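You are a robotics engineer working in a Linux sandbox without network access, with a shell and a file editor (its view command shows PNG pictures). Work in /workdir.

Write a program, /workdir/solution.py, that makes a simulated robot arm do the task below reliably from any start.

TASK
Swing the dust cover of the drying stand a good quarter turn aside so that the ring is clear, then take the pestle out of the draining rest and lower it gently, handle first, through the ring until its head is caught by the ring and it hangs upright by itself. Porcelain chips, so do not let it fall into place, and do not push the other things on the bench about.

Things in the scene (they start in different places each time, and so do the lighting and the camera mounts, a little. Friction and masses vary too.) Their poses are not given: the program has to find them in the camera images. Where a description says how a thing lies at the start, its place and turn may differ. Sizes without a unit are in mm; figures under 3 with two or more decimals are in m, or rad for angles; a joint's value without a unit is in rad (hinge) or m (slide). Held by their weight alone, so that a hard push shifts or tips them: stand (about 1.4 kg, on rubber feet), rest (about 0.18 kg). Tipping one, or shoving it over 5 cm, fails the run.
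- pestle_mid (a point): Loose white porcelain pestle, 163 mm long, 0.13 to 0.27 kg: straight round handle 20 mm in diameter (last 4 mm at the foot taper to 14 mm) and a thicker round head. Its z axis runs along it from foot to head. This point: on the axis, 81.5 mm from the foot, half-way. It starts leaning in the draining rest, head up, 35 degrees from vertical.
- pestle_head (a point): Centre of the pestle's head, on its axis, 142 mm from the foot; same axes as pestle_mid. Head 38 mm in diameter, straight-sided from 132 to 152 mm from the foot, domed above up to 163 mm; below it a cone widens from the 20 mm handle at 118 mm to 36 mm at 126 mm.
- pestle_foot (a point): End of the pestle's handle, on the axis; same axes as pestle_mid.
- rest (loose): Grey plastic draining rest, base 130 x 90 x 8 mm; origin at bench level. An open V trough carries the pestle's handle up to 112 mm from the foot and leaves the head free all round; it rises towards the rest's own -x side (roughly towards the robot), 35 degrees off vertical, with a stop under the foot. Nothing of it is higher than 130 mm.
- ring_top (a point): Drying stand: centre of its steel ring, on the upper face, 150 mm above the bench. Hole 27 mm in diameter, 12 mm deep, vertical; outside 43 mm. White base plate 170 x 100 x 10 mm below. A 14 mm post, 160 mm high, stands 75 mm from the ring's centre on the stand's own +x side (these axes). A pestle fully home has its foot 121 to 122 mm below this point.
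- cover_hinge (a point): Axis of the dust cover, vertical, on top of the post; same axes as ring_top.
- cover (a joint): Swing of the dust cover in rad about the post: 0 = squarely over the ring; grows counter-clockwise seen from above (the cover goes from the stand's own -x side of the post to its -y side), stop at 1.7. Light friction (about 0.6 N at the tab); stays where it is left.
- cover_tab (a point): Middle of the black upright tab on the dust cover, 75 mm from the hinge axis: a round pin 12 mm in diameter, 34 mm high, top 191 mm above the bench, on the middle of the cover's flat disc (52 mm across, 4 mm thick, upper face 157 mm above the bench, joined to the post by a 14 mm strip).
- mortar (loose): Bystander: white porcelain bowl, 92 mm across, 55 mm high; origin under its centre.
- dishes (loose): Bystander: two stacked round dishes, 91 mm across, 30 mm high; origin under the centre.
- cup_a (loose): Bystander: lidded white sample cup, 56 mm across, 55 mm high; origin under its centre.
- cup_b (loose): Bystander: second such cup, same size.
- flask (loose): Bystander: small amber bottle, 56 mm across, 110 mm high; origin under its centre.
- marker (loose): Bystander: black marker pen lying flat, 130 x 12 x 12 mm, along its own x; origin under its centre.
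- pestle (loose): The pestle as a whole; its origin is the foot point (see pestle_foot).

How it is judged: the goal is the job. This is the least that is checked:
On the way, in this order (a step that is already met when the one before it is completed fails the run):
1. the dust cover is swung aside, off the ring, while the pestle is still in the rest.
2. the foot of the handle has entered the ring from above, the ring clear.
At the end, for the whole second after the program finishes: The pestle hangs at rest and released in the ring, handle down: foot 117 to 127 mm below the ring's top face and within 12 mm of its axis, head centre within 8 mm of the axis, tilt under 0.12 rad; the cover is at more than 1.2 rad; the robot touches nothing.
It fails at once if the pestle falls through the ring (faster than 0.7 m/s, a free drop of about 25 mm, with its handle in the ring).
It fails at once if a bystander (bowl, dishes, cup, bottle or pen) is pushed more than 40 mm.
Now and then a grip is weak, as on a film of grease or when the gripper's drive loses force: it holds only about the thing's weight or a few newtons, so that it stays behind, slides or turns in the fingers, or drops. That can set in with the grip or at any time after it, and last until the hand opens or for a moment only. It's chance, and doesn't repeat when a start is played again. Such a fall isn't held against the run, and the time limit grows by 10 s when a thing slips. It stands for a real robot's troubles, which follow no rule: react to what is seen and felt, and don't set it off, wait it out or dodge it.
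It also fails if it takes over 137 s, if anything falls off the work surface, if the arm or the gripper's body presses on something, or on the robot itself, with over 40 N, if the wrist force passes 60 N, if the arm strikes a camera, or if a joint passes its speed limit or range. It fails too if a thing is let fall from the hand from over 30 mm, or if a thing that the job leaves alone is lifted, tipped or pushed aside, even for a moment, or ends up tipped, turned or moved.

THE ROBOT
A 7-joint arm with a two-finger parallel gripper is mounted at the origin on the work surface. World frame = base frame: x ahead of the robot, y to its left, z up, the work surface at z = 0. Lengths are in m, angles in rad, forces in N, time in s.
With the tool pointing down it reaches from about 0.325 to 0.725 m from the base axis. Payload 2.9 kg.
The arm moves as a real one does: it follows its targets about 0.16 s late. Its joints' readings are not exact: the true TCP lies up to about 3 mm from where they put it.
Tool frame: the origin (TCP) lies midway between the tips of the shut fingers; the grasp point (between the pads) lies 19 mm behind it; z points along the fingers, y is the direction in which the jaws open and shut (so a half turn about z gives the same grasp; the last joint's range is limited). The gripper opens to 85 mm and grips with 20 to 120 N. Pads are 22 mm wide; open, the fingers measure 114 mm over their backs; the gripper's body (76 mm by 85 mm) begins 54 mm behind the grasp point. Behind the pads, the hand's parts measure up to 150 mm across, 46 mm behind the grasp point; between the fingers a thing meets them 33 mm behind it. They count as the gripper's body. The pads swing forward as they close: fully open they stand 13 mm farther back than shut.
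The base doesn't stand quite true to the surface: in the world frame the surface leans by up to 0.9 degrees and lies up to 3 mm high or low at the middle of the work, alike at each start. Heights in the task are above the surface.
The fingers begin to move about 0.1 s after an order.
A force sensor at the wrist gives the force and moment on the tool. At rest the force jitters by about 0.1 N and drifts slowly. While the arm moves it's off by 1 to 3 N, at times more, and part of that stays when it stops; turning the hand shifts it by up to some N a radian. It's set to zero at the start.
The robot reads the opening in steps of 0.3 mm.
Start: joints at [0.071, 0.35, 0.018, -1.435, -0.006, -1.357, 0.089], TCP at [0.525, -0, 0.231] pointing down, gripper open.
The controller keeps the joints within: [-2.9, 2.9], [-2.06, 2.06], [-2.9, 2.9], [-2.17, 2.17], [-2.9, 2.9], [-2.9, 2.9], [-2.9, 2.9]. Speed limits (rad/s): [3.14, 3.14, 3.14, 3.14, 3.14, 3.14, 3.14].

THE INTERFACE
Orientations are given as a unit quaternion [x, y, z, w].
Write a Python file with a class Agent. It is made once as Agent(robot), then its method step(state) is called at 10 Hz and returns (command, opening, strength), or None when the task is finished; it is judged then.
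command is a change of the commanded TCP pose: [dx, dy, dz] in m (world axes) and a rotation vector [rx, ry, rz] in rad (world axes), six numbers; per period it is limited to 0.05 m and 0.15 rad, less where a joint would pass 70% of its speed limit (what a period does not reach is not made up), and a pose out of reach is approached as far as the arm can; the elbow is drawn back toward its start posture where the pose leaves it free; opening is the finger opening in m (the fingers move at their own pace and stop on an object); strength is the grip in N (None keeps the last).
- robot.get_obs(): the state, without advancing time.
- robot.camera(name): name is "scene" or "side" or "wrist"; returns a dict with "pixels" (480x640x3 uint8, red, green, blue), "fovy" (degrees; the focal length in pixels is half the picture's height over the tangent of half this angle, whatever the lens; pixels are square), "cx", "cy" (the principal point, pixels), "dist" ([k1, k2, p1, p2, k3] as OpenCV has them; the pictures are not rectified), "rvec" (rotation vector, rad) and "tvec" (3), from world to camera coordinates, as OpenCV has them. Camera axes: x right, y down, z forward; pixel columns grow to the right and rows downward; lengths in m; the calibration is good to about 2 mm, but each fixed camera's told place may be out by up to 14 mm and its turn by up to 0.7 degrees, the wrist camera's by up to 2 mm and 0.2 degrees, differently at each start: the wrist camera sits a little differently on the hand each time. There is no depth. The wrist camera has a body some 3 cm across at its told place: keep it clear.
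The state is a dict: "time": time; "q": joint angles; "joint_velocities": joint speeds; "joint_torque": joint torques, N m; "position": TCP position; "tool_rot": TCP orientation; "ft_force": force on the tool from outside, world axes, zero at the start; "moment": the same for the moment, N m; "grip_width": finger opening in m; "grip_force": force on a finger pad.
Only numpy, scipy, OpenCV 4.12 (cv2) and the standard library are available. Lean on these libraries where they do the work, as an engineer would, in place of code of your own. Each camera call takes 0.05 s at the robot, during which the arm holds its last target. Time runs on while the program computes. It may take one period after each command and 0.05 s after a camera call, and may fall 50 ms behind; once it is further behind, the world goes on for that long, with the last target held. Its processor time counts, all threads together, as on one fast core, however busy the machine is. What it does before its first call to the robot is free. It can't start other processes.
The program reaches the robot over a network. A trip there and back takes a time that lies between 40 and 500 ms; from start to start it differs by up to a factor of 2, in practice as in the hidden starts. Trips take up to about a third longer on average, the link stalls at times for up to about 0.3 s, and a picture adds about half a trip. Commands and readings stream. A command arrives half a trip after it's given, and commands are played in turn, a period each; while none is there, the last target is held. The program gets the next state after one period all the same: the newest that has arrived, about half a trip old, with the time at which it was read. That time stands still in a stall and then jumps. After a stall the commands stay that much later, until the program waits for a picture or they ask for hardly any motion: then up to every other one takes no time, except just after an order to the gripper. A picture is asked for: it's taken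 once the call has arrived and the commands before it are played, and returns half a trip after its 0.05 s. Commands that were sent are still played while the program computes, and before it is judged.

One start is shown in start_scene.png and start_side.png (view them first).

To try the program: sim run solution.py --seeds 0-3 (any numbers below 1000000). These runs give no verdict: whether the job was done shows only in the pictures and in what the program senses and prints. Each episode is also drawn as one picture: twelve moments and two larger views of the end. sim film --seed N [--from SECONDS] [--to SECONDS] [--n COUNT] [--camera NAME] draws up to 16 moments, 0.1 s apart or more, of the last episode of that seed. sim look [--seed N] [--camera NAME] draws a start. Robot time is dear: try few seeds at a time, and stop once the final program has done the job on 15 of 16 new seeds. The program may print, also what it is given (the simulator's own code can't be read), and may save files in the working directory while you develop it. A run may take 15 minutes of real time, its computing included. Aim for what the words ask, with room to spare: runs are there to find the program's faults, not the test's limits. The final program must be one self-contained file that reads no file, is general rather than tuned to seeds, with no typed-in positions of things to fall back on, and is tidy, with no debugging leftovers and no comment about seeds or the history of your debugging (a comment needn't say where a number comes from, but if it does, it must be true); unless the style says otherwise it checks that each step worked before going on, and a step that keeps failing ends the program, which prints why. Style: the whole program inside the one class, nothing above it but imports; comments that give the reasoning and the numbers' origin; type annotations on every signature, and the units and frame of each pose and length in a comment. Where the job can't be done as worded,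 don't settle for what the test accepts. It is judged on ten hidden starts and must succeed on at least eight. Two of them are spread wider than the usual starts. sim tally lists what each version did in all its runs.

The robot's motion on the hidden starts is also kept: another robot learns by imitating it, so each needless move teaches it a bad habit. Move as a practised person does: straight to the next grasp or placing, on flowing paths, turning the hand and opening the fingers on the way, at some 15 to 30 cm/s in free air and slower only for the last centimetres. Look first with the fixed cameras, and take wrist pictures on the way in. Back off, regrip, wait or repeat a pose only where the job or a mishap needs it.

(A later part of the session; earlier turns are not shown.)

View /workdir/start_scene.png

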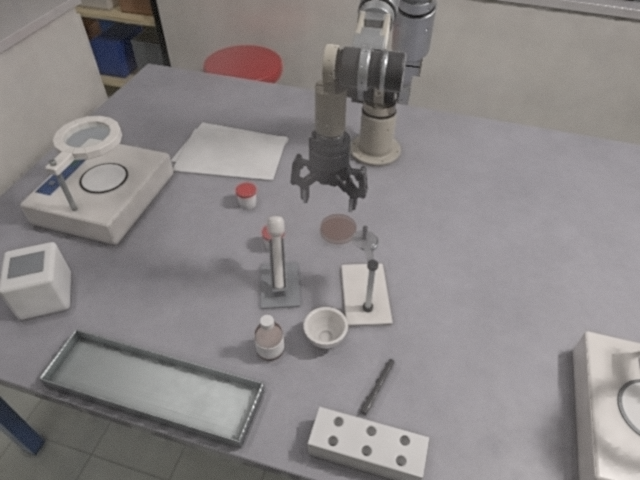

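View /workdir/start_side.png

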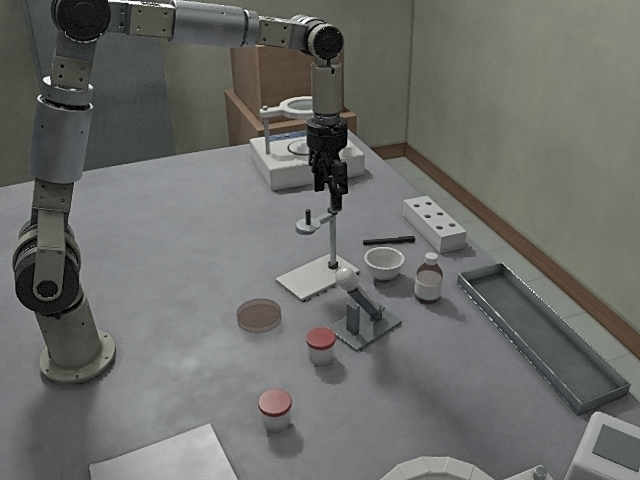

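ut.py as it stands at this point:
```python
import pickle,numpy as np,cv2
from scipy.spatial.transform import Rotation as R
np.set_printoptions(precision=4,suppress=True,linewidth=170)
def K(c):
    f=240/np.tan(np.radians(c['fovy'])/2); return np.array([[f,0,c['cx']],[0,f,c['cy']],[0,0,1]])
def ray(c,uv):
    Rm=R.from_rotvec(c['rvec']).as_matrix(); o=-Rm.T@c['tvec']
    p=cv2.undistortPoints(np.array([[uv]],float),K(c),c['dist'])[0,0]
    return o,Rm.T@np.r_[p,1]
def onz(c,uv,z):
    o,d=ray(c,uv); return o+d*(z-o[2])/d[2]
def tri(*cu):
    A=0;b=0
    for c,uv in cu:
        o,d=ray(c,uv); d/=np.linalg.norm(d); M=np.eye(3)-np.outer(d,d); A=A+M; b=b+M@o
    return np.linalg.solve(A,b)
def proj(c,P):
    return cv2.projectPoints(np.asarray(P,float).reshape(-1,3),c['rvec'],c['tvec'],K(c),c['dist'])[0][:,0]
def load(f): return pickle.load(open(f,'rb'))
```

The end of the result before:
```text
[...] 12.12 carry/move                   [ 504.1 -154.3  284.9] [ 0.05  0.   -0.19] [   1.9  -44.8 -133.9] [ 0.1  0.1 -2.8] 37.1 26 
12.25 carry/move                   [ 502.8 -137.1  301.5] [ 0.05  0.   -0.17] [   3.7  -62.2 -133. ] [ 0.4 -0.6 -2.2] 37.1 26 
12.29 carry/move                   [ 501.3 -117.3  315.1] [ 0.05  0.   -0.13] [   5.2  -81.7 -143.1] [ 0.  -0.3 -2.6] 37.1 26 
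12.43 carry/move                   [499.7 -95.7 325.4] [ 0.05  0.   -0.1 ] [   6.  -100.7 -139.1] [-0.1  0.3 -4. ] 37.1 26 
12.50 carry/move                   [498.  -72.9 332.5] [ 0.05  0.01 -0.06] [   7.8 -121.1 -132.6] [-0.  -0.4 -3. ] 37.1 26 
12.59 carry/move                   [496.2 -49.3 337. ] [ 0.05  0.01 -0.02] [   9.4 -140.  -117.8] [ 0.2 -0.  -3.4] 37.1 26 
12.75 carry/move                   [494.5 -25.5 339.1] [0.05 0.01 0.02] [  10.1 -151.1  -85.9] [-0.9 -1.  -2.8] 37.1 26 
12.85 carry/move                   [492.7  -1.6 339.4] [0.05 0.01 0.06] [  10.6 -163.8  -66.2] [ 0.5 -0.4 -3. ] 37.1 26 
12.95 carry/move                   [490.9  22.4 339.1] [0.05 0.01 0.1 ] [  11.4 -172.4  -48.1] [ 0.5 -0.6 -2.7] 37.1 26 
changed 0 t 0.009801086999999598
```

```bash
cd /workdir && python3 -m py_compile solution.py && md5sum solution.py && sim run solution.py --seeds 200-207 | tee fin1.txt
```

```text
1697c73868641790c4feac3c39395d27  solution.py
seed 200: ran (20.93 s, 0.61 s of it while the program computed)
  peaks (forces smoothed over 0.04 s; joint_speed as a share of its limit): {'wrist_N': 10.29, 'joint_speed': 0.39}
  printed:
    Done: the pestle hangs in the ring.
seed 201: ran (27.85 s, 0.74 s of it while the program computed)
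  peaks (forces smoothed over 0.04 s; joint_speed as a share of its limit): {'wrist_N': 7.71, 'joint_speed': 0.58}
  printed:
    Done: the pestle hangs in the ring.
seed 202: ran (22.95 s, 0.68 s of it while the program computed)
  peaks (forces smoothed over 0.04 s; joint_speed as a share of its limit): {'wrist_N': 3.45, 'joint_speed': 0.45}
  printed:
    Done: the pestle hangs in the ring.
seed 203: ran (22.07 s, 0.68 s of it while the program computed)
  peaks (forces smoothed over 0.04 s; joint_speed as a share of its limit): {'wrist_N': 10.26, 'joint_speed': 0.37}
  printed:
    Done: the pestle hangs in the ring.
seed 204: ran (23.46 s, 0.68 s of it while the program computed)
  peaks (forces smoothed over 0.04 s; joint_speed as a share of its limit): {'wrist_N': 3.23, 'joint_speed': 0.38}
  printed:
    Done: the pestle hangs in the ring.
seed 205: ran (28.96 s, 0.84 s of it while the program computed)
  peaks (forces smoothed over 0.04 s; joint_speed as a share of its limit): {'wrist_N': 4.07, 'joint_speed': 0.56}
  printed:
    Done: the pestle hangs in the ring.
seed 206: ran (21.63 s, 0.72 s of it while the program computed)
  peaks (forces smoothed over 0.04 s; joint_speed as a share of its limit): {'wrist_N': 5.67, 'joint_speed': 0.28}
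  printed:
    Done: the pestle hangs in the ring.
seed 207: ran (23.71 s, 0.68 s of it while the program computed)
  peaks (forces smoothed over 0.04 s; joint_speed as a share of its limit): {'wrist_N': 6.48, 'joint_speed': 0.42}
  printed:
    Done: the pestle hangs in the ring.
seed 200 drawn, picture: /workdir/pics/film_116_200.png
seed 201 drawn, picture: /workdir/pics/film_116_201.png
seed 202 drawn, picture: /workdir/pics/film_116_202.png
seed 203 drawn, picture: /workdir/pics/film_116_203.png
seed 204 drawn, picture: /workdir/pics/film_116_204.png
seed 205 drawn, picture: /workdir/pics/film_116_205.png
seed 206 drawn, picture: /workdir/pics/film_116_206.png
seed 207 drawn, picture: /workdir/pics/film_116_207.png
8 run
```

```bash
cd /workdir && sim run solution.py --seeds 208-215 | tee fin2.txt; python3 - <<'E'
import cv2,glob,numpy as np
for k,rg in enumerate((range(200,208),range(208,216))):
    ims=[]
    for s in rg:
        im=cv2.imread(sorted(glob.glob(f'pics/film_*_{s}.png'))[-1])
        e=cv2.resize(im[675:],None,fx=.66,fy=.66,interpolation=cv2.INTER_AREA);cv2.putText(e,str(s),(5,50),0,.8,(0,0,255),2);ims.append(e)
    cv2.imwrite(f'end{k}.png',np.vstack([np.hstack(ims[i:i+2]) for i in range(0,8,2)]))
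E
```

```text
seed 208: ran (22.18 s, 0.64 s of it while the program computed)
  peaks (forces smoothed over 0.04 s; joint_speed as a share of its limit): {'wrist_N': 8.26, 'joint_speed': 0.39}
  printed:
    Done: the pestle hangs in the ring.
seed 209: ran (24.08 s, 0.69 s of it while the program computed)
  peaks (forces smoothed over 0.04 s; joint_speed as a share of its limit): {'wrist_N': 7.52, 'joint_speed': 0.37}
  printed:
    Done: the pestle hangs in the ring.
seed 210: ran (22.52 s, 0.67 s of it while the program computed)
  peaks (forces smoothed over 0.04 s; joint_speed as a share of its limit): {'wrist_N': 8.74, 'joint_speed': 0.34}
  printed:
    Done: the pestle hangs in the ring.
seed 211: ran (20.86 s, 0.61 s of it while the program computed)
  peaks (forces smoothed over 0.04 s; joint_speed as a share of its limit): {'wrist_N': 8.88, 'joint_speed': 0.51}
  printed:
    Done: the pestle hangs in the ring.
seed 212: ran (20.99 s, 0.65 s of it while the program computed)
  peaks (forces smoothed over 0.04 s; joint_speed as a share of its limit): {'wrist_N': 6.98, 'joint_speed': 0.26}
  printed:
    Done: the pestle hangs in the ring.
seed 213: ran (23.56 s, 0.68 s of it while the program computed)
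  peaks (forces smoothed over 0.04 s; joint_speed as a share of its limit): {'wrist_N': 8.34, 'joint_speed': 0.34}
  printed:
    Done: the pestle hangs in the ring.
seed 214: ran (24.12 s, 0.77 s of it while the program computed)
  peaks (forces smoothed over 0.04 s; joint_speed as a share of its limit): {'wrist_N': 9.85, 'joint_speed': 0.53}
  printed:
    Done: the pestle hangs in the ring.
seed 215: ran (23.18 s, 0.59 s of it while the program computed)
  peaks (forces smoothed over 0.04 s; joint_speed as a share of its limit): {'wrist_N': 12.56, 'joint_speed': 0.68}
  printed:
    Done: the pestle hangs in the ring.
seed 208 drawn, picture: /workdir/pics/film_124_208.png
seed 209 drawn, picture: /workdir/pics/film_124_209.png
seed 210 drawn, picture: /workdir/pics/film_124_210.png
seed 211 drawn, picture: /workdir/pics/film_124_211.png
seed 212 drawn, picture: /workdir/pics/film_124_212.png
seed 213 drawn, picture: /workdir/pics/film_124_213.png
seed 214 drawn, picture: /workdir/pics/film_124_214.png
seed 215 drawn, picture: /workdir/pics/film_124_215.png
8 run
```

View /workdir/end0.png

View /workdir/end1.png

```bash
cd /workdir && sim tally | tail -70; md5sum solution.py
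```

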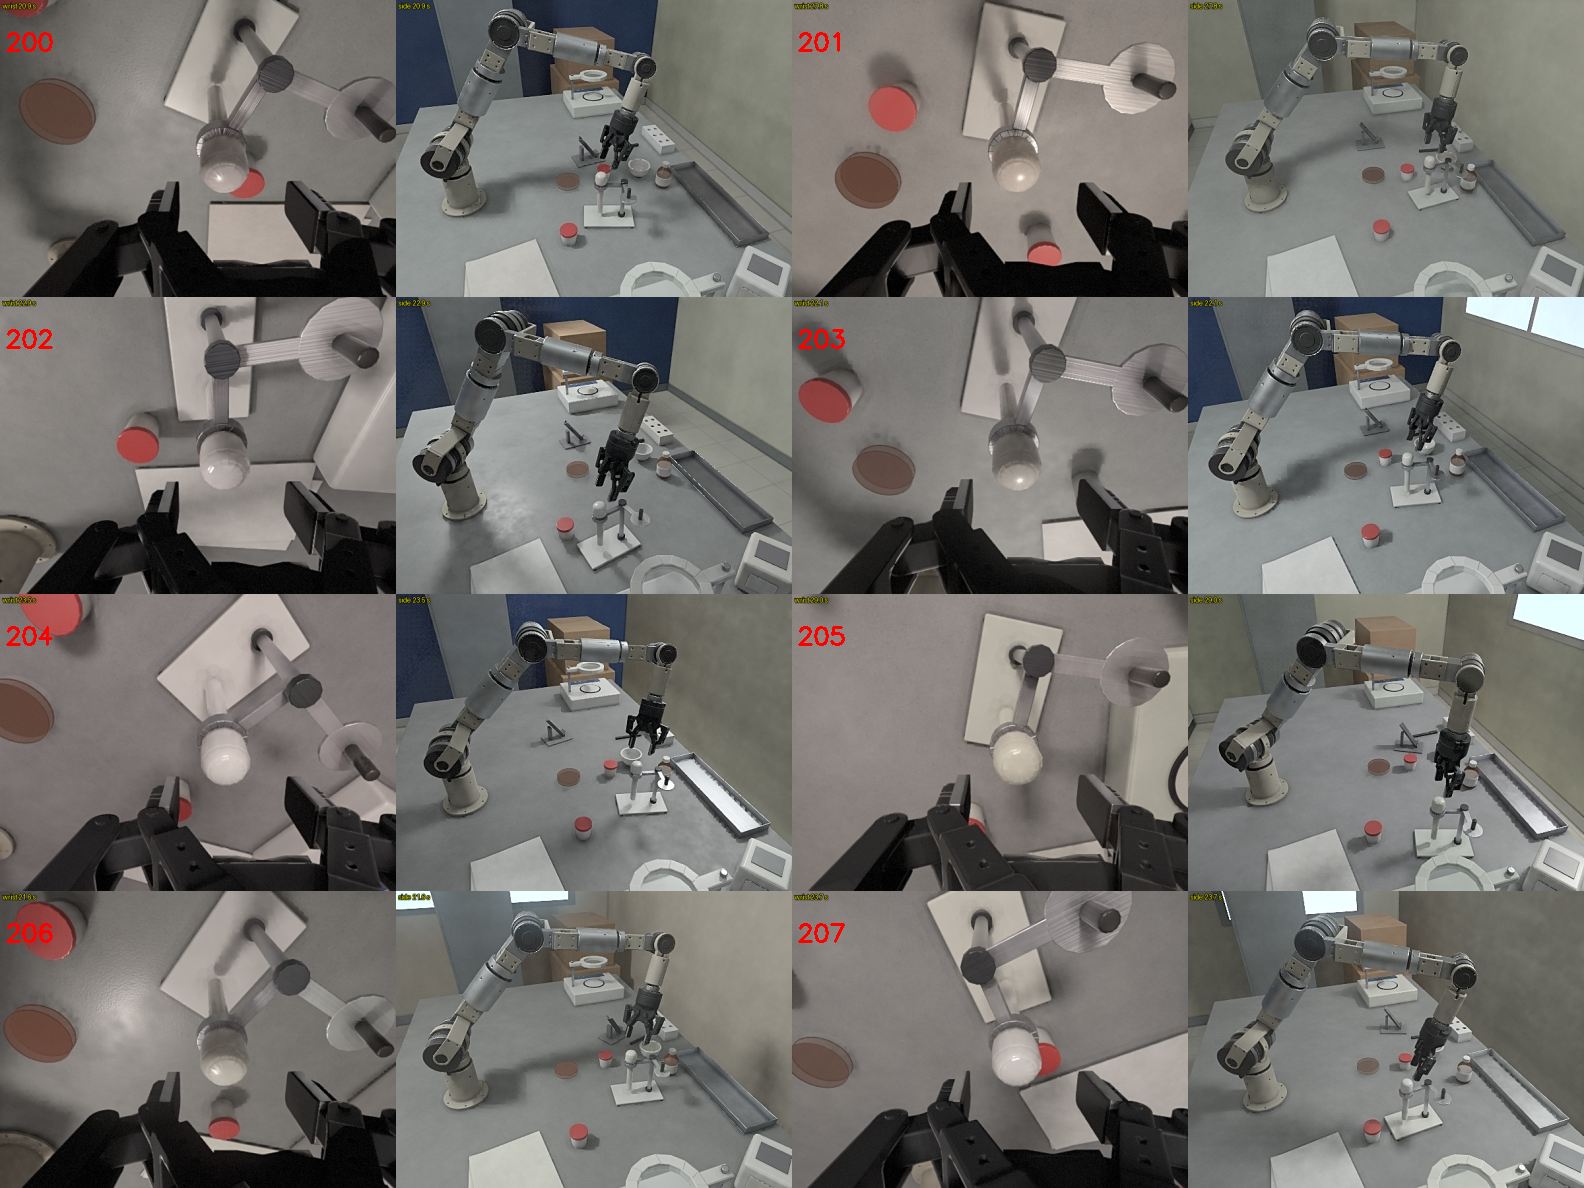

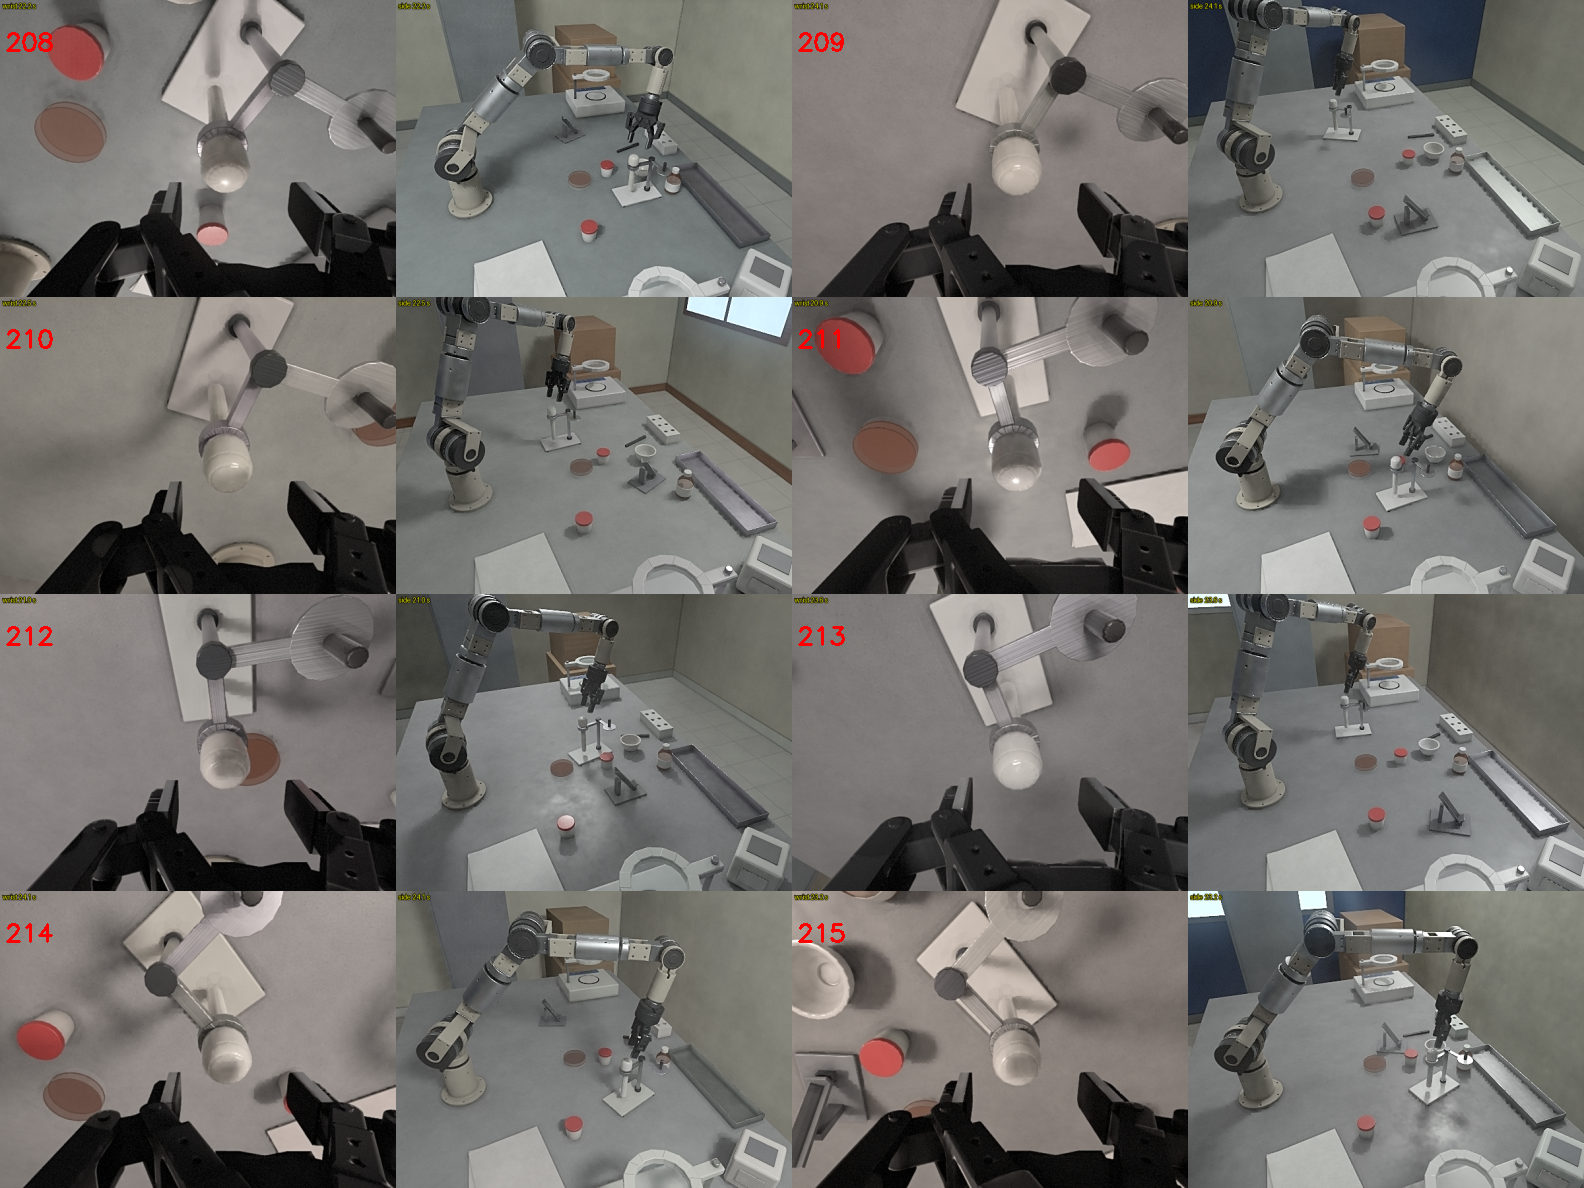

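```text
versions 1-14: 69 runs
version 15, dev.py: 2 runs, on seeds 2-3; peak wrist force 6 N, highest fall 0 mm, largest shift of a thing to be left alone 4 mm
version 16, dev.py: 6 runs, on seeds 10-15; peak wrist force 9 N, highest fall 281 mm, largest shift of a thing to be left alone 59 mm
version 17, dev.py: 2 runs, on seeds 11-12; peak wrist force 12 N, highest fall 0 mm, largest shift of a thing to be left alone 6 mm
version 18, solution.py: 16 runs, on seeds 100-115; peak wrist force 12 N, highest fall 0 mm, largest shift of a thing to be left alone 6 mm
version 19, dev.py: 1 runs, on seeds 113; peak wrist force 5 N, highest fall 0 mm, largest shift of a thing to be left alone 0 mm
version 20, dev.py: 1 runs, on seeds 113; peak wrist force 12 N, highest fall 0 mm, largest shift of a thing to be left alone 1 mm
version 21, dev.py: 2 runs, on seeds 16-17; peak wrist force 63 N, highest fall 151 mm, largest shift of a thing to be left alone 36 mm
version 22, dev.py: 1 runs, on seeds 18; peak wrist force 7 N, highest fall 0 mm, largest shift of a thing to be left alone 6 mm
version 23, dev.py: 1 runs, on seeds 4; peak wrist force 4 N, highest fall 0 mm, largest shift of a thing to be left alone 3 mm
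version 24, dev.py: 3 runs, on seeds 17,19-20; peak wrist force 9 N, highest fall 172 mm, largest shift of a thing to be left alone 8 mm
version 25, dev.py: 4 runs, on seeds 19,21-23; peak wrist force 49 N, highest fall 172 mm, largest shift of a thing to be left alone 25 mm
version 26, solution.py as it stands: 16 runs, on seeds 200-215; peak wrist force 13 N, highest fall 0 mm, largest shift of a thing to be left alone 7 mm
1697c73868641790c4feac3c39395d27  solution.py
```

```bash
cd /workdir && sim film --help; sim film --seed 215 --from 0 --to 23 --n 2 --camera side; sim tally --help | head -20; ls -t pics | head -3
```

```text
usage: sim film [-h] [--seed SEED] [--from START] [--to STOP] [--n N]
                [--camera CAMERA]

options:
  -h, --help       show this help message and exit
  --seed SEED
  --from START
  --to STOP
  --n N
  --camera CAMERA
picture: /workdir/pics/part_0_215.png
usage: sim tally [-h] [program]

positional arguments:
  program

options:
  -h, --help  show this help message and exit
part_0_215.png
film_124_215.png
film_124_214.png
```

```bash
cd /workdir && python3 -c "
import cv2;print(cv2.imread('pics/part_0_215.png').shape)"; for s in $(seq 200 215); do for c in side scene; do p=$(sim film --seed $s --from 0 --to 40 --n 2 --camera $c | sed 's/picture: //'); cp $p data/fe_${s}_$c.png; done; done; ls data/fe_* | wc -l
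```

View /workdir/pics/part_0_215.png

```text
(450, 1200, 3)
32
```

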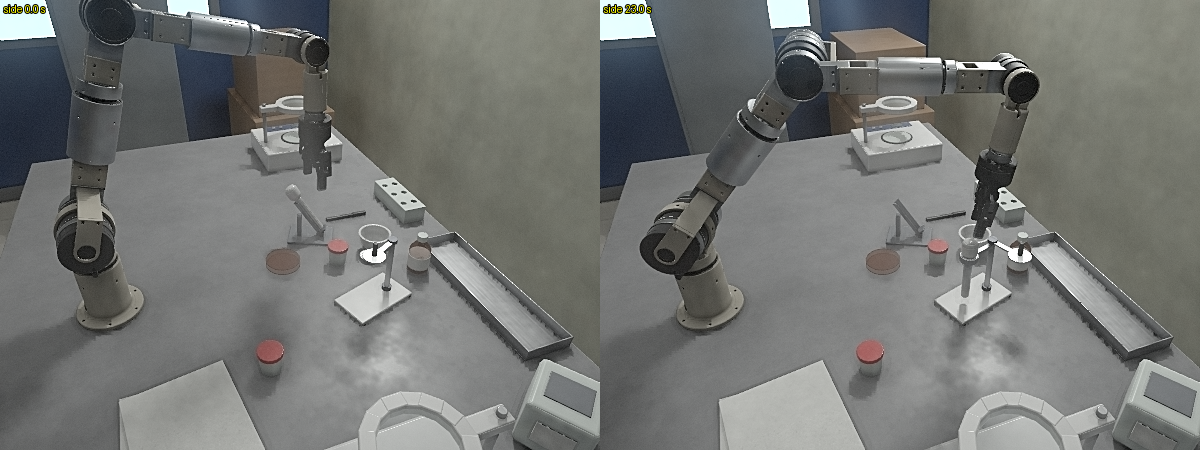

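```bash
cd /workdir && python3 - <<'E'
import cv2,numpy as np
ims=[]
for s in range(200,216):
    im=cv2.imread(f'data/fe_{s}_scene.png',0).astype(np.float32);a,b=im[:,:600],im[:,600:]
    d=np.clip(128+3*cv2.GaussianBlur(b-a,(0,0),.6),0,255).astype(np.uint8)[170:400,130:510].copy()
    cv2.putText(d,str(s),(5,20),0,.6,255,2);ims.append(d)
cv2.imwrite('m.png',np.vstack([np.hstack(ims[i:i+4]) for i in range(0,16,4)]))
E
```

View /workdir/m.png

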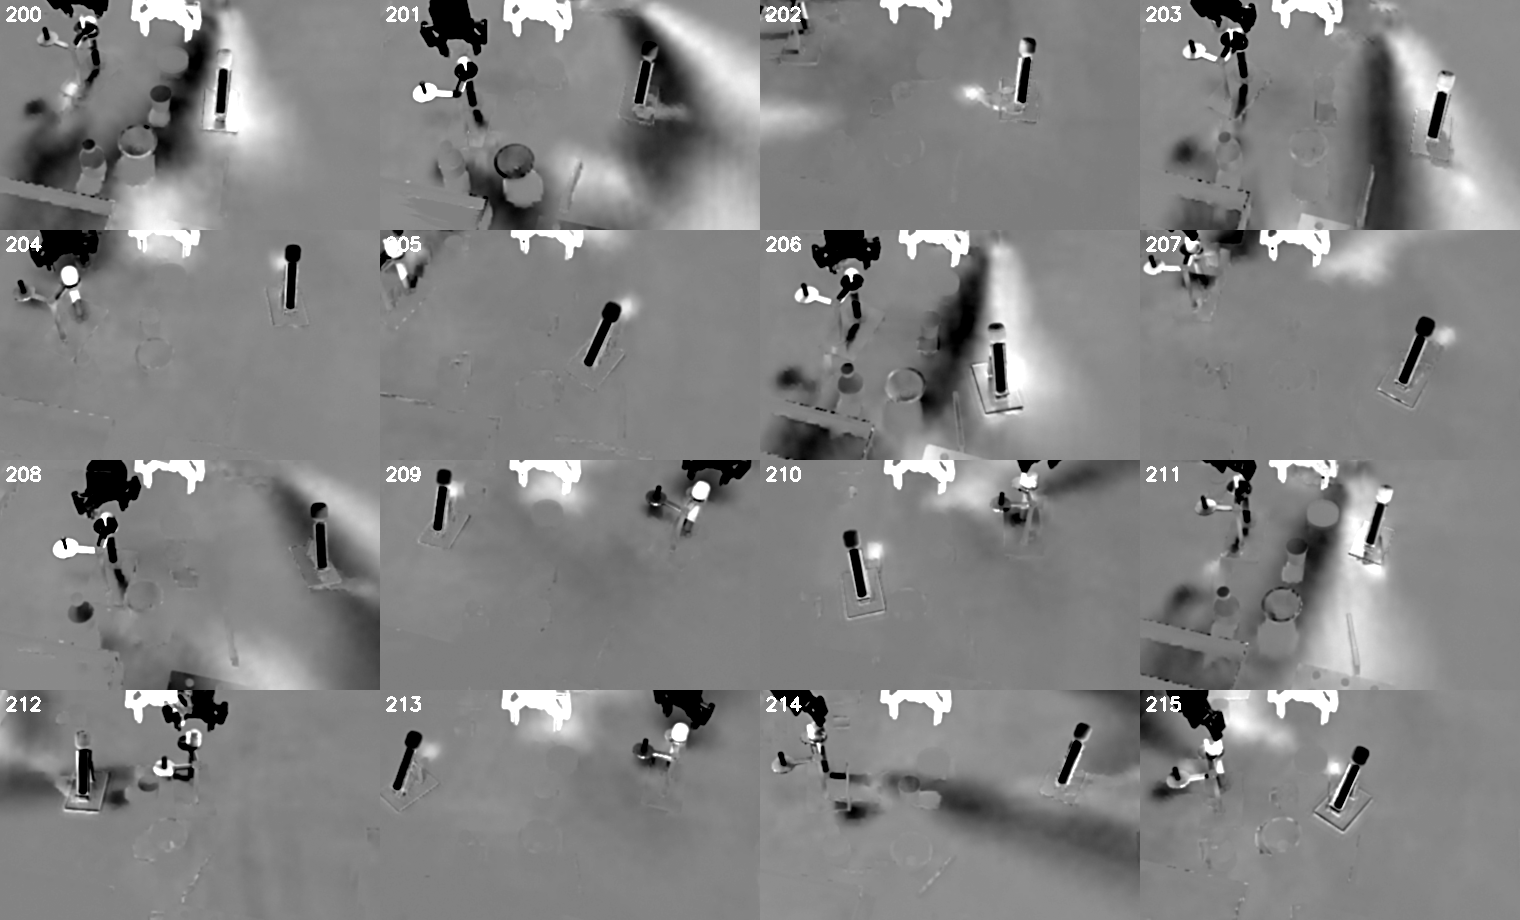

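```bash
cd /workdir && sim film --seed 206 --from 9 --to 13.5 --n 16 --camera wrist; for s in 0 1 2 6 8 9 11 12 18 113; do echo "== $s"; python3 - <<E
from ut import *
L,P,F=load('data/run$s.pkl')
i=[k for k,l in enumerate(L) if l[3].startswith('carry')][0]
print([np.round(l[0]['ft_force']-L[i-3][0]['ft_force'],1).tolist() for l in L[i+1:i+9:2]], np.round(L[i][1][3:],2))
print([ (f[0],np.round(f[4][:3]*1e3,1).tolist()) for f in F if f[0]=='measure_grip'][:2])
E
done
```

```text
picture: /workdir/pics/part_33_206.png
== 0
[[-0.2, -0.1, 7.4], [-0.1, -0.0, 7.3], [-0.2, -0.3, -0.4], [-0.4, 0.7, -3.1]] [ 0.3   0.   -0.26]
[('measure_grip', [0.8, 0.0, 13.4]), ('measure_grip', [0.7, -0.0, 13.1])]
== 1
[[-1.7, 0.0, 5.8], [-1.2, -0.0, 5.7], [1.5, -0.9, 3.4], [1.0, 0.2, -1.4]] [-0.23  0.   -0.26]
[('measure_grip', [0.2, 1.5, 11.5]), ('measure_grip', [-0.1, 1.4, 11.0])]
== 2
[[-0.5, 0.4, 0.9], [0.3, 0.8, 0.5], [1.3, -0.5, -3.9], [1.3, -0.3, -2.5]] [-0.43  0.   -0.66]
[('measure_grip', [-1.3, -0.5, 8.8]), ('measure_grip', [-0.7, -0.3, 9.0])]
== 6
[[-0.5, -0.1, -1.5], [-0.1, 0.0, -2.5], [0.0, -0.0, -2.4], [-0.2, 0.0, -3.6]] [-0.03  0.   -0.26]
[('measure_grip', [2.7, -0.2, 14.9]), ('measure_grip', [2.8, -0.1, 15.2])]
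== 8
[[-1.6, -1.3, 3.8], [-1.3, -1.3, 2.7], [-0.0, 0.0, -2.9], [-0.5, 0.4, -2.9]] [-0.26  0.   -0.25]
[('measure_grip', [1.2, 1.0, 12.3]), ('measure_grip', [1.0, 0.7, 11.5])]
== 9
[[-2.0, 0.8, 8.6], [-2.1, 0.9, 8.9], [0.4, -0.7, -2.2], [-0.1, -1.0, -2.2]] [ 0.39  0.   -0.27]
[('measure_grip', [-0.7, -0.2, 12.6]), ('measure_grip', [-0.7, -0.3, 12.5])]
== 11
[[-0.3, -0.1, 3.0], [-0.5, -0.3, 2.1], [0.4, -0.6, -1.2], [0.2, 0.1, -1.6]] [-0.58  0.   -0.33]
[('measure_grip', [1.8, -0.1, 12.3]), ('measure_grip', [1.6, -0.3, 10.9])]
== 12
[[-1.7, -0.8, 6.3], [-1.8, -0.8, 6.4], [-1.8, -0.7, 6.4], [2.3, -0.7, -1.5]] [-0.16  0.   -0.26]
[('measure_grip', [-0.6, -0.1, 8.9]), ('measure_grip', [-0.7, -0.2, 8.9])]
== 18
[[-2.5, 0.3, 5.5], [-2.7, 0.4, 5.7], [-0.3, 0.2, -0.5], [-0.5, 0.5, -1.1]] [ 0.3   0.   -0.27]
[('measure_grip', [-0.4, -0.0, 10.9]), ('measure_grip', [-0.4, 0.0, 11.0])]
== 113
[[-0.6, 0.2, 4.6], [-1.6, -0.3, 4.4], [0.1, 0.4, -2.2], [-0.2, -0.1, -2.6]] [-0.23  0.   -0.25]
[('measure_grip', [1.4, 0.4, 11.6]), ('measure_grip', [1.4, 0.5, 11.6])]
```

View /workdir/pics/part_33_206.png

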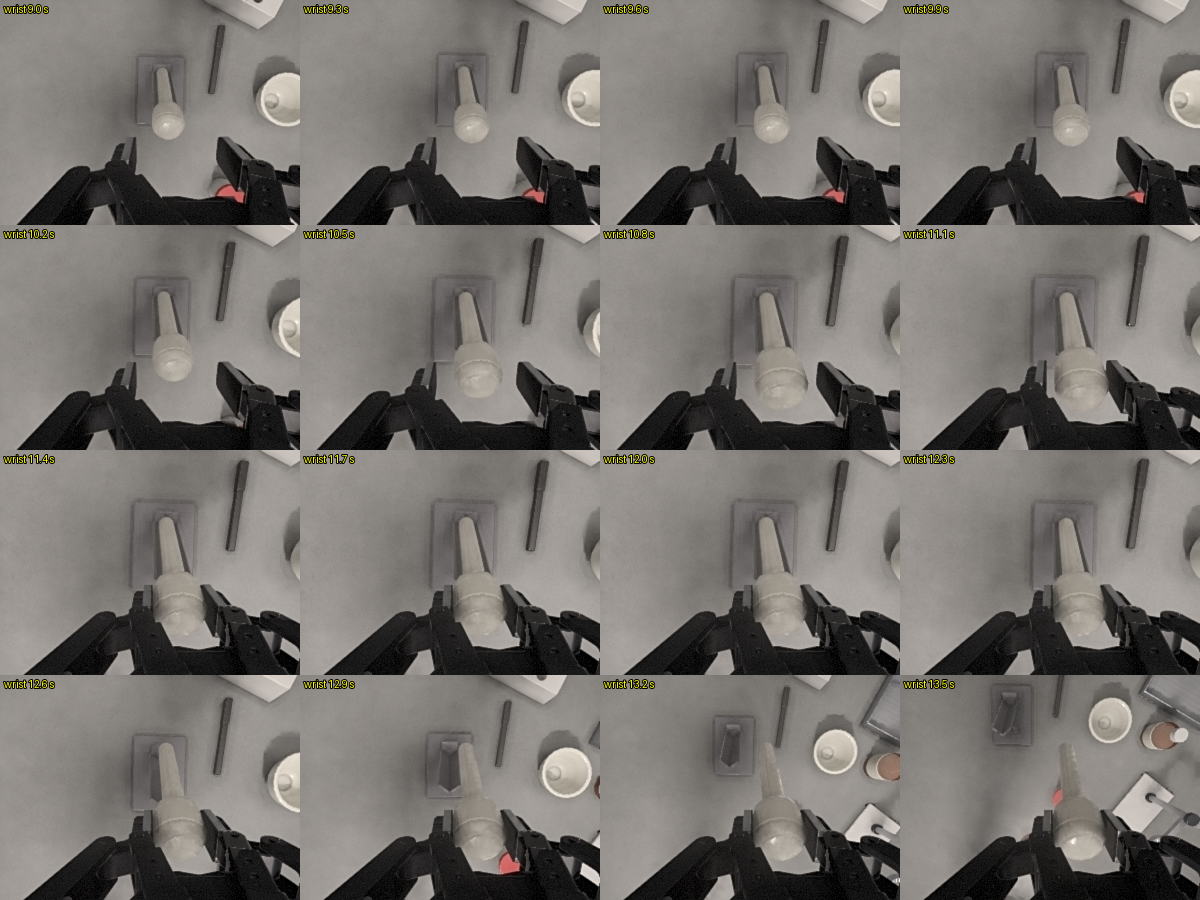

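```bash
cd /workdir && cat > nudge.py <<'E'
import subprocess,sys,cv2,numpy as np
def frames(seed,t0,t1,cam):
    p=subprocess.run(f'sim film --seed {seed} --from {t0} --to {t1} --n 2 --camera {cam}',shell=True,capture_output=True,text=True).stdout.split()[-1]
    im=cv2.imread(p);return im[:,:600],im[:,600:]
if __name__=='__main__':
    ims=[]
    for t in (10.8,11.0,11.2,11.4):
        ims+=frames(206,t,round(t+.1,1),'wrist')
    out=[]
    for im in ims:
        c=cv2.resize(im[80:400,230:430],None,fx=1.9,fy=1.9,interpolation=cv2.INTER_CUBIC)
        c=np.clip((c.astype(float)-60)*1.8,0,255).astype(np.uint8)
        cv2.line(c,(0,45),(380,45),(0,0,255),1);cv2.line(c,(70,0),(70,608),(0,0,255),1);out.append(c)
    cv2.imwrite('m.png',np.vstack([np.hstack(out[:4]),np.hstack(out[4:])]))
E
python3 nudge.py; python3 show.py trace 18 9 13 | grep -n -E "grasp|carry" | cut -c1-150 | sed -n 1,36p
```

View /workdir/m.png

```text
1:9.09 grasp/move                   [ 415.9 -175.6  177.8] [ 0.3   0.   -0.27] [ 4.2 13.3 24.5] [ 0.1 -0.6 -0. ] 62.1 0 
2:9.22 grasp/move                   [ 417.2 -176.8  167.1] [ 0.3   0.   -0.27] [ 2.7 14.  35. ] [ 0.1 -0.5  0.1] 62.1 0 
3:9.32 grasp/move                   [ 420.1 -176.   156.4] [ 0.3   0.   -0.27] [-0.3 12.5 44.5] [ 0.5 -0.3  0.3] 62.1 0 
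4:9.42 grasp/move                   [ 422.5 -175.2  147.5] [ 0.3   0.   -0.27] [-3.2 10.3 51.1] [-0.  -0.3 -0. ] 62.1 0 
5:9.51 grasp/move                   [ 424.4 -174.6  140.4] [ 0.3   0.   -0.27] [-5.9  7.6 54.6] [ 0.2 -0.2  0.2] 62.1 0 
6:9.62 grasp/move                   [ 425.8 -174.2  135. ] [ 0.3   0.   -0.27] [-8.4  3.6 53.4] [ 0.4 -0.1  0.3] 62.1 0 
7:9.73 grasp/move                   [ 426.7 -173.9  131.5] [ 0.3   0.   -0.27] [-10.   -0.2  48.6] [-0.6 -0.7  0. ] 62.1 0 
8:9.82 grasp/move                   [ 427.2 -173.7  129.7] [ 0.3   0.   -0.27] [-9.8 -2.  41.6] [ 0.1 -0.2 -0.2] 62.1 0 
9:9.93 grasp/hold                   [ 427.2 -173.7  129.7] [ 0.3   0.   -0.27] [-7.9 -2.1 31.6] [ 0.5 -0.6  0.4] 62.1 0 
10:10.02 grasp/hold                   [ 427.2 -173.7  129.7] [ 0.3   0.   -0.27] [-5.9 -1.6 23.1] [ 0.7 -0.3 -0.2] 62.1 0 
11:10.07 grasp/hold                   [ 427.2 -173.7  129.7] [ 0.3   0.   -0.27] [-4.7 -1.3 18.4] [ 0.4 -0.5  0.3] 62.1 0 
12:10.22 grasp/hold                   [ 427.2 -173.7  129.7] [ 0.3   0.   -0.27] [-2.3 -0.6  9.1] [ 0.1 -0.5 -0.1] 62.1 0 
13:10.32 grasp/hold                   [ 427.2 -173.7  129.7] [ 0.3   0.   -0.27] [-1.1 -0.3  4.4] [-0.3 -0.2 -0.1] 62.1 0 
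14:10.43 carry/move                   [ 427.2 -173.7  133.1] [ 0.3   0.   -0.27] [-0.4 -0.1 -1.5] [ 0.  -0.4 -0.2] 62.1 0 0.04
15:11.12 carry/move                   [ 427.2 -173.6  139.9] [ 0.3   0.   -0.27] [ 0.4 -0.2 -9.9] [-2.2 -0.2  5.8] 37.1 27 
16:11.22 carry/move                   [ 427.3 -173.3  150.2] [ 0.3   0.   -0.27] [  0.3  -0.6 -20.2] [-2.3  0.   5.9] 37.1 27 
17:11.29 carry/move                   [ 427.4 -172.5  163.8] [ 0.3   0.   -0.27] [  0.2  -1.3 -33.8] [-2.4 -0.1  6.1] 37.1 27 
18:11.37 carry/move                   [ 427.7 -170.8  180.8] [ 0.3   0.   -0.27] [ -0.   -3.  -50.8] [-2.4  0.   6.1] 37.1 27 
19:11.52 carry/move                   [ 428.1 -167.7  201. ] [ 0.3   0.   -0.26] [ -0.4  -5.8 -71.3] [ 0.  -0.3 -0.2] 43.7 0 
20:11.61 carry/move                   [ 429.  -162.3  224.2] [ 0.3   0.   -0.25] [ -3.  -10.2 -94. ] [ 0.5 -0.1  0.3] 44.0 0 
21:11.69 carry/move                   [ 430.2 -154.5  246.8] [ 0.3   0.   -0.24] [  -5.9  -17.4 -113. ] [-0.2  0.  -0.8] 44.0 0 
22:11.82 carry/move                   [ 431.8 -144.1  268.2] [ 0.3   0.   -0.22] [  -6.2  -28.9 -120.4] [-0.  -0.2 -0.5] 44.0 0 
23:11.91 carry/move                   [ 433.9 -130.6  287.7] [ 0.3  0.  -0.2] [  -7.8  -42.4 -128.7] [-0.1  0.1 -0.9] 44.0 0 
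24:12.03 carry/move                   [ 436.5 -114.   304.7] [ 0.3   0.   -0.17] [  -9.9  -57.3 -126.9] [ 0.3 -0.5 -0.2] 40.4 0 
25:12.12 carry/move                   [ 438.3 -102.4  316.6] [ 0.3   0.   -0.15] [ -11.   -65.8 -119.4] [ 0.3 -0.6 -0.4] 33.0 0 
26:12.22 carry/move                   [439.4 -95.8 323.4] [ 0.3   0.   -0.13] [ -11.1  -68.  -106.2] [-0.5 -1.  -0.4] 33.0 0 
27:12.32 carry/move                   [439.7 -93.3 325.9] [ 0.3   0.   -0.13] [-10.5 -64.1 -88. ] [-0.5 -1.1 -0.5] 33.0 0
```

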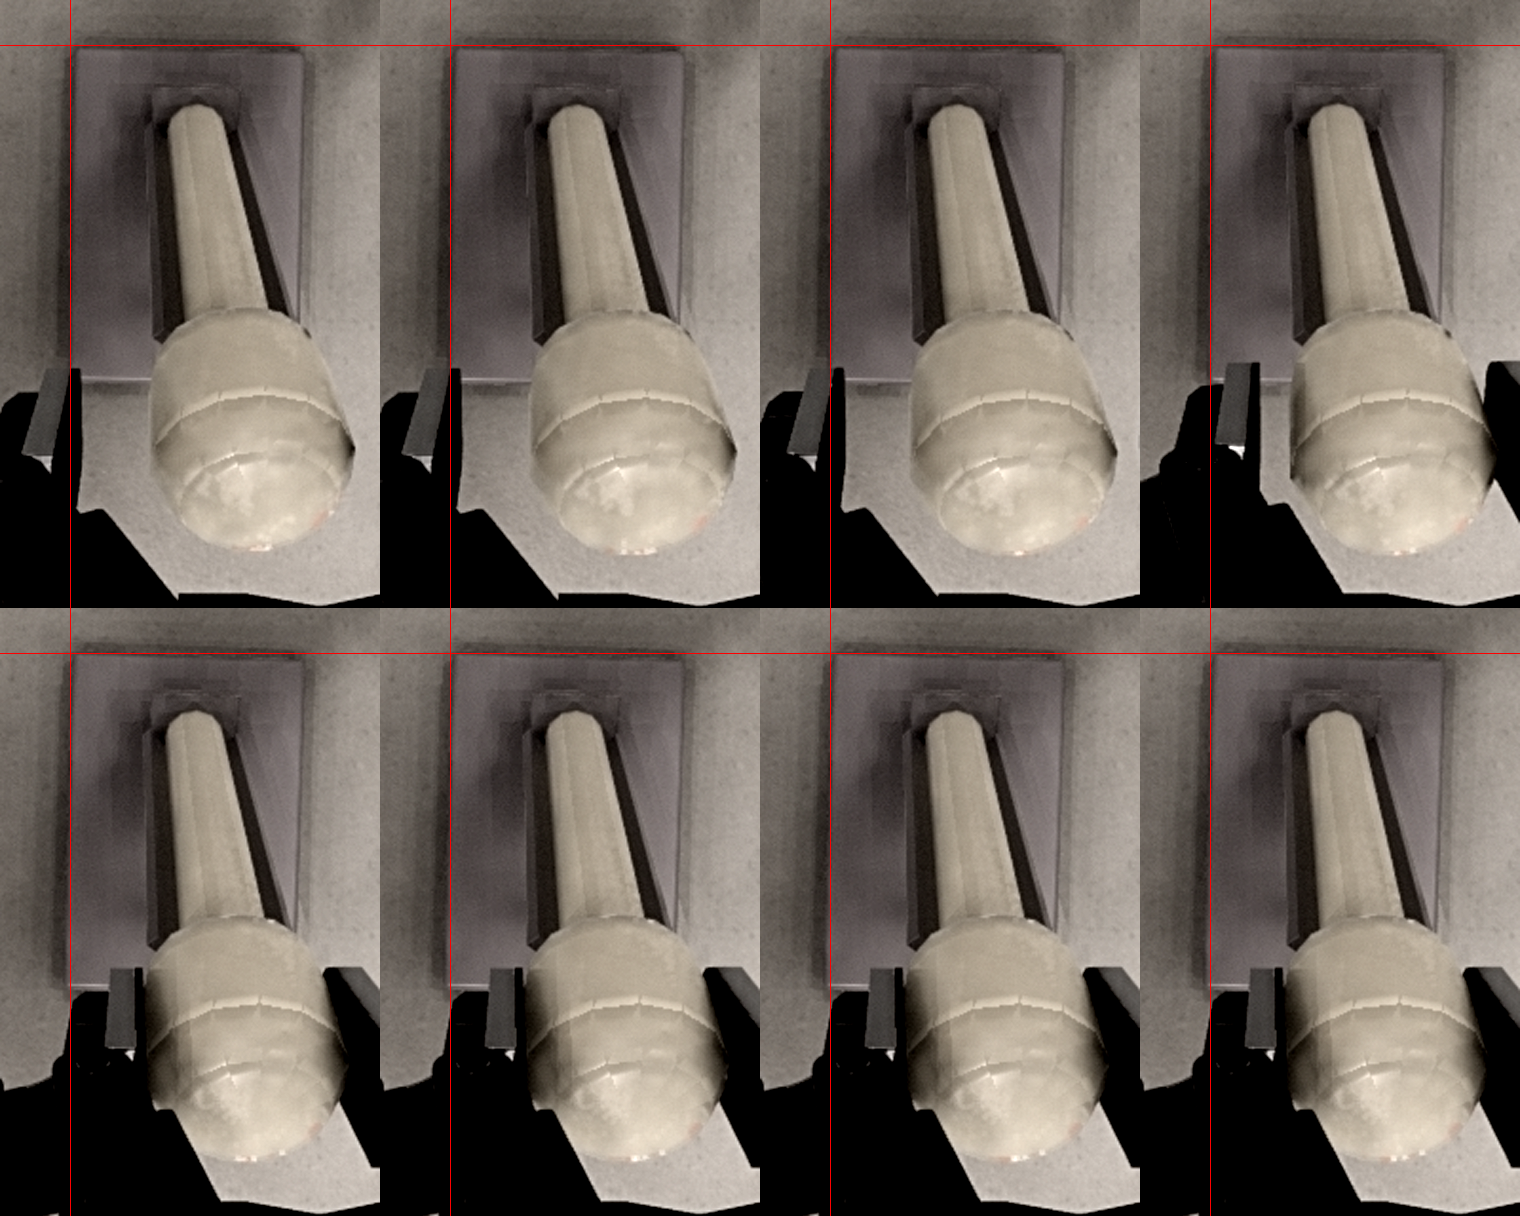

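```bash
cd /workdir && python3 - <<'E'
from nudge import *
ts=[(10.8,11.4),(12.0,12.2),(12.3,12.4),(12.5,12.6),(12.8,21)]
ims=[]
for a,b in ts: ims+=frames(206,a,b,'scene')
T=sum(ts,())
ref=ims[0][250:365,320:420].astype(np.float32)
out=[];dif=[]
for t,im in zip(T,ims):
    c=im[250:365,320:420].astype(np.float32)
    z=lambda x:cv2.resize(np.clip(x,0,255).astype(np.uint8),None,fx=3,fy=3,interpolation=cv2.INTER_CUBIC)
    o=z((c-50)*2);cv2.putText(o,str(t),(5,20),0,.6,(0,0,255),2);out.append(o);dif.append(z(128+4*(c-ref)))
cv2.imwrite('m.png',np.vstack([np.hstack(out[:5]),np.hstack(dif[:5]),np.hstack(out[5:]),np.hstack(dif[5:])]))
E
```

View /workdir/m.png

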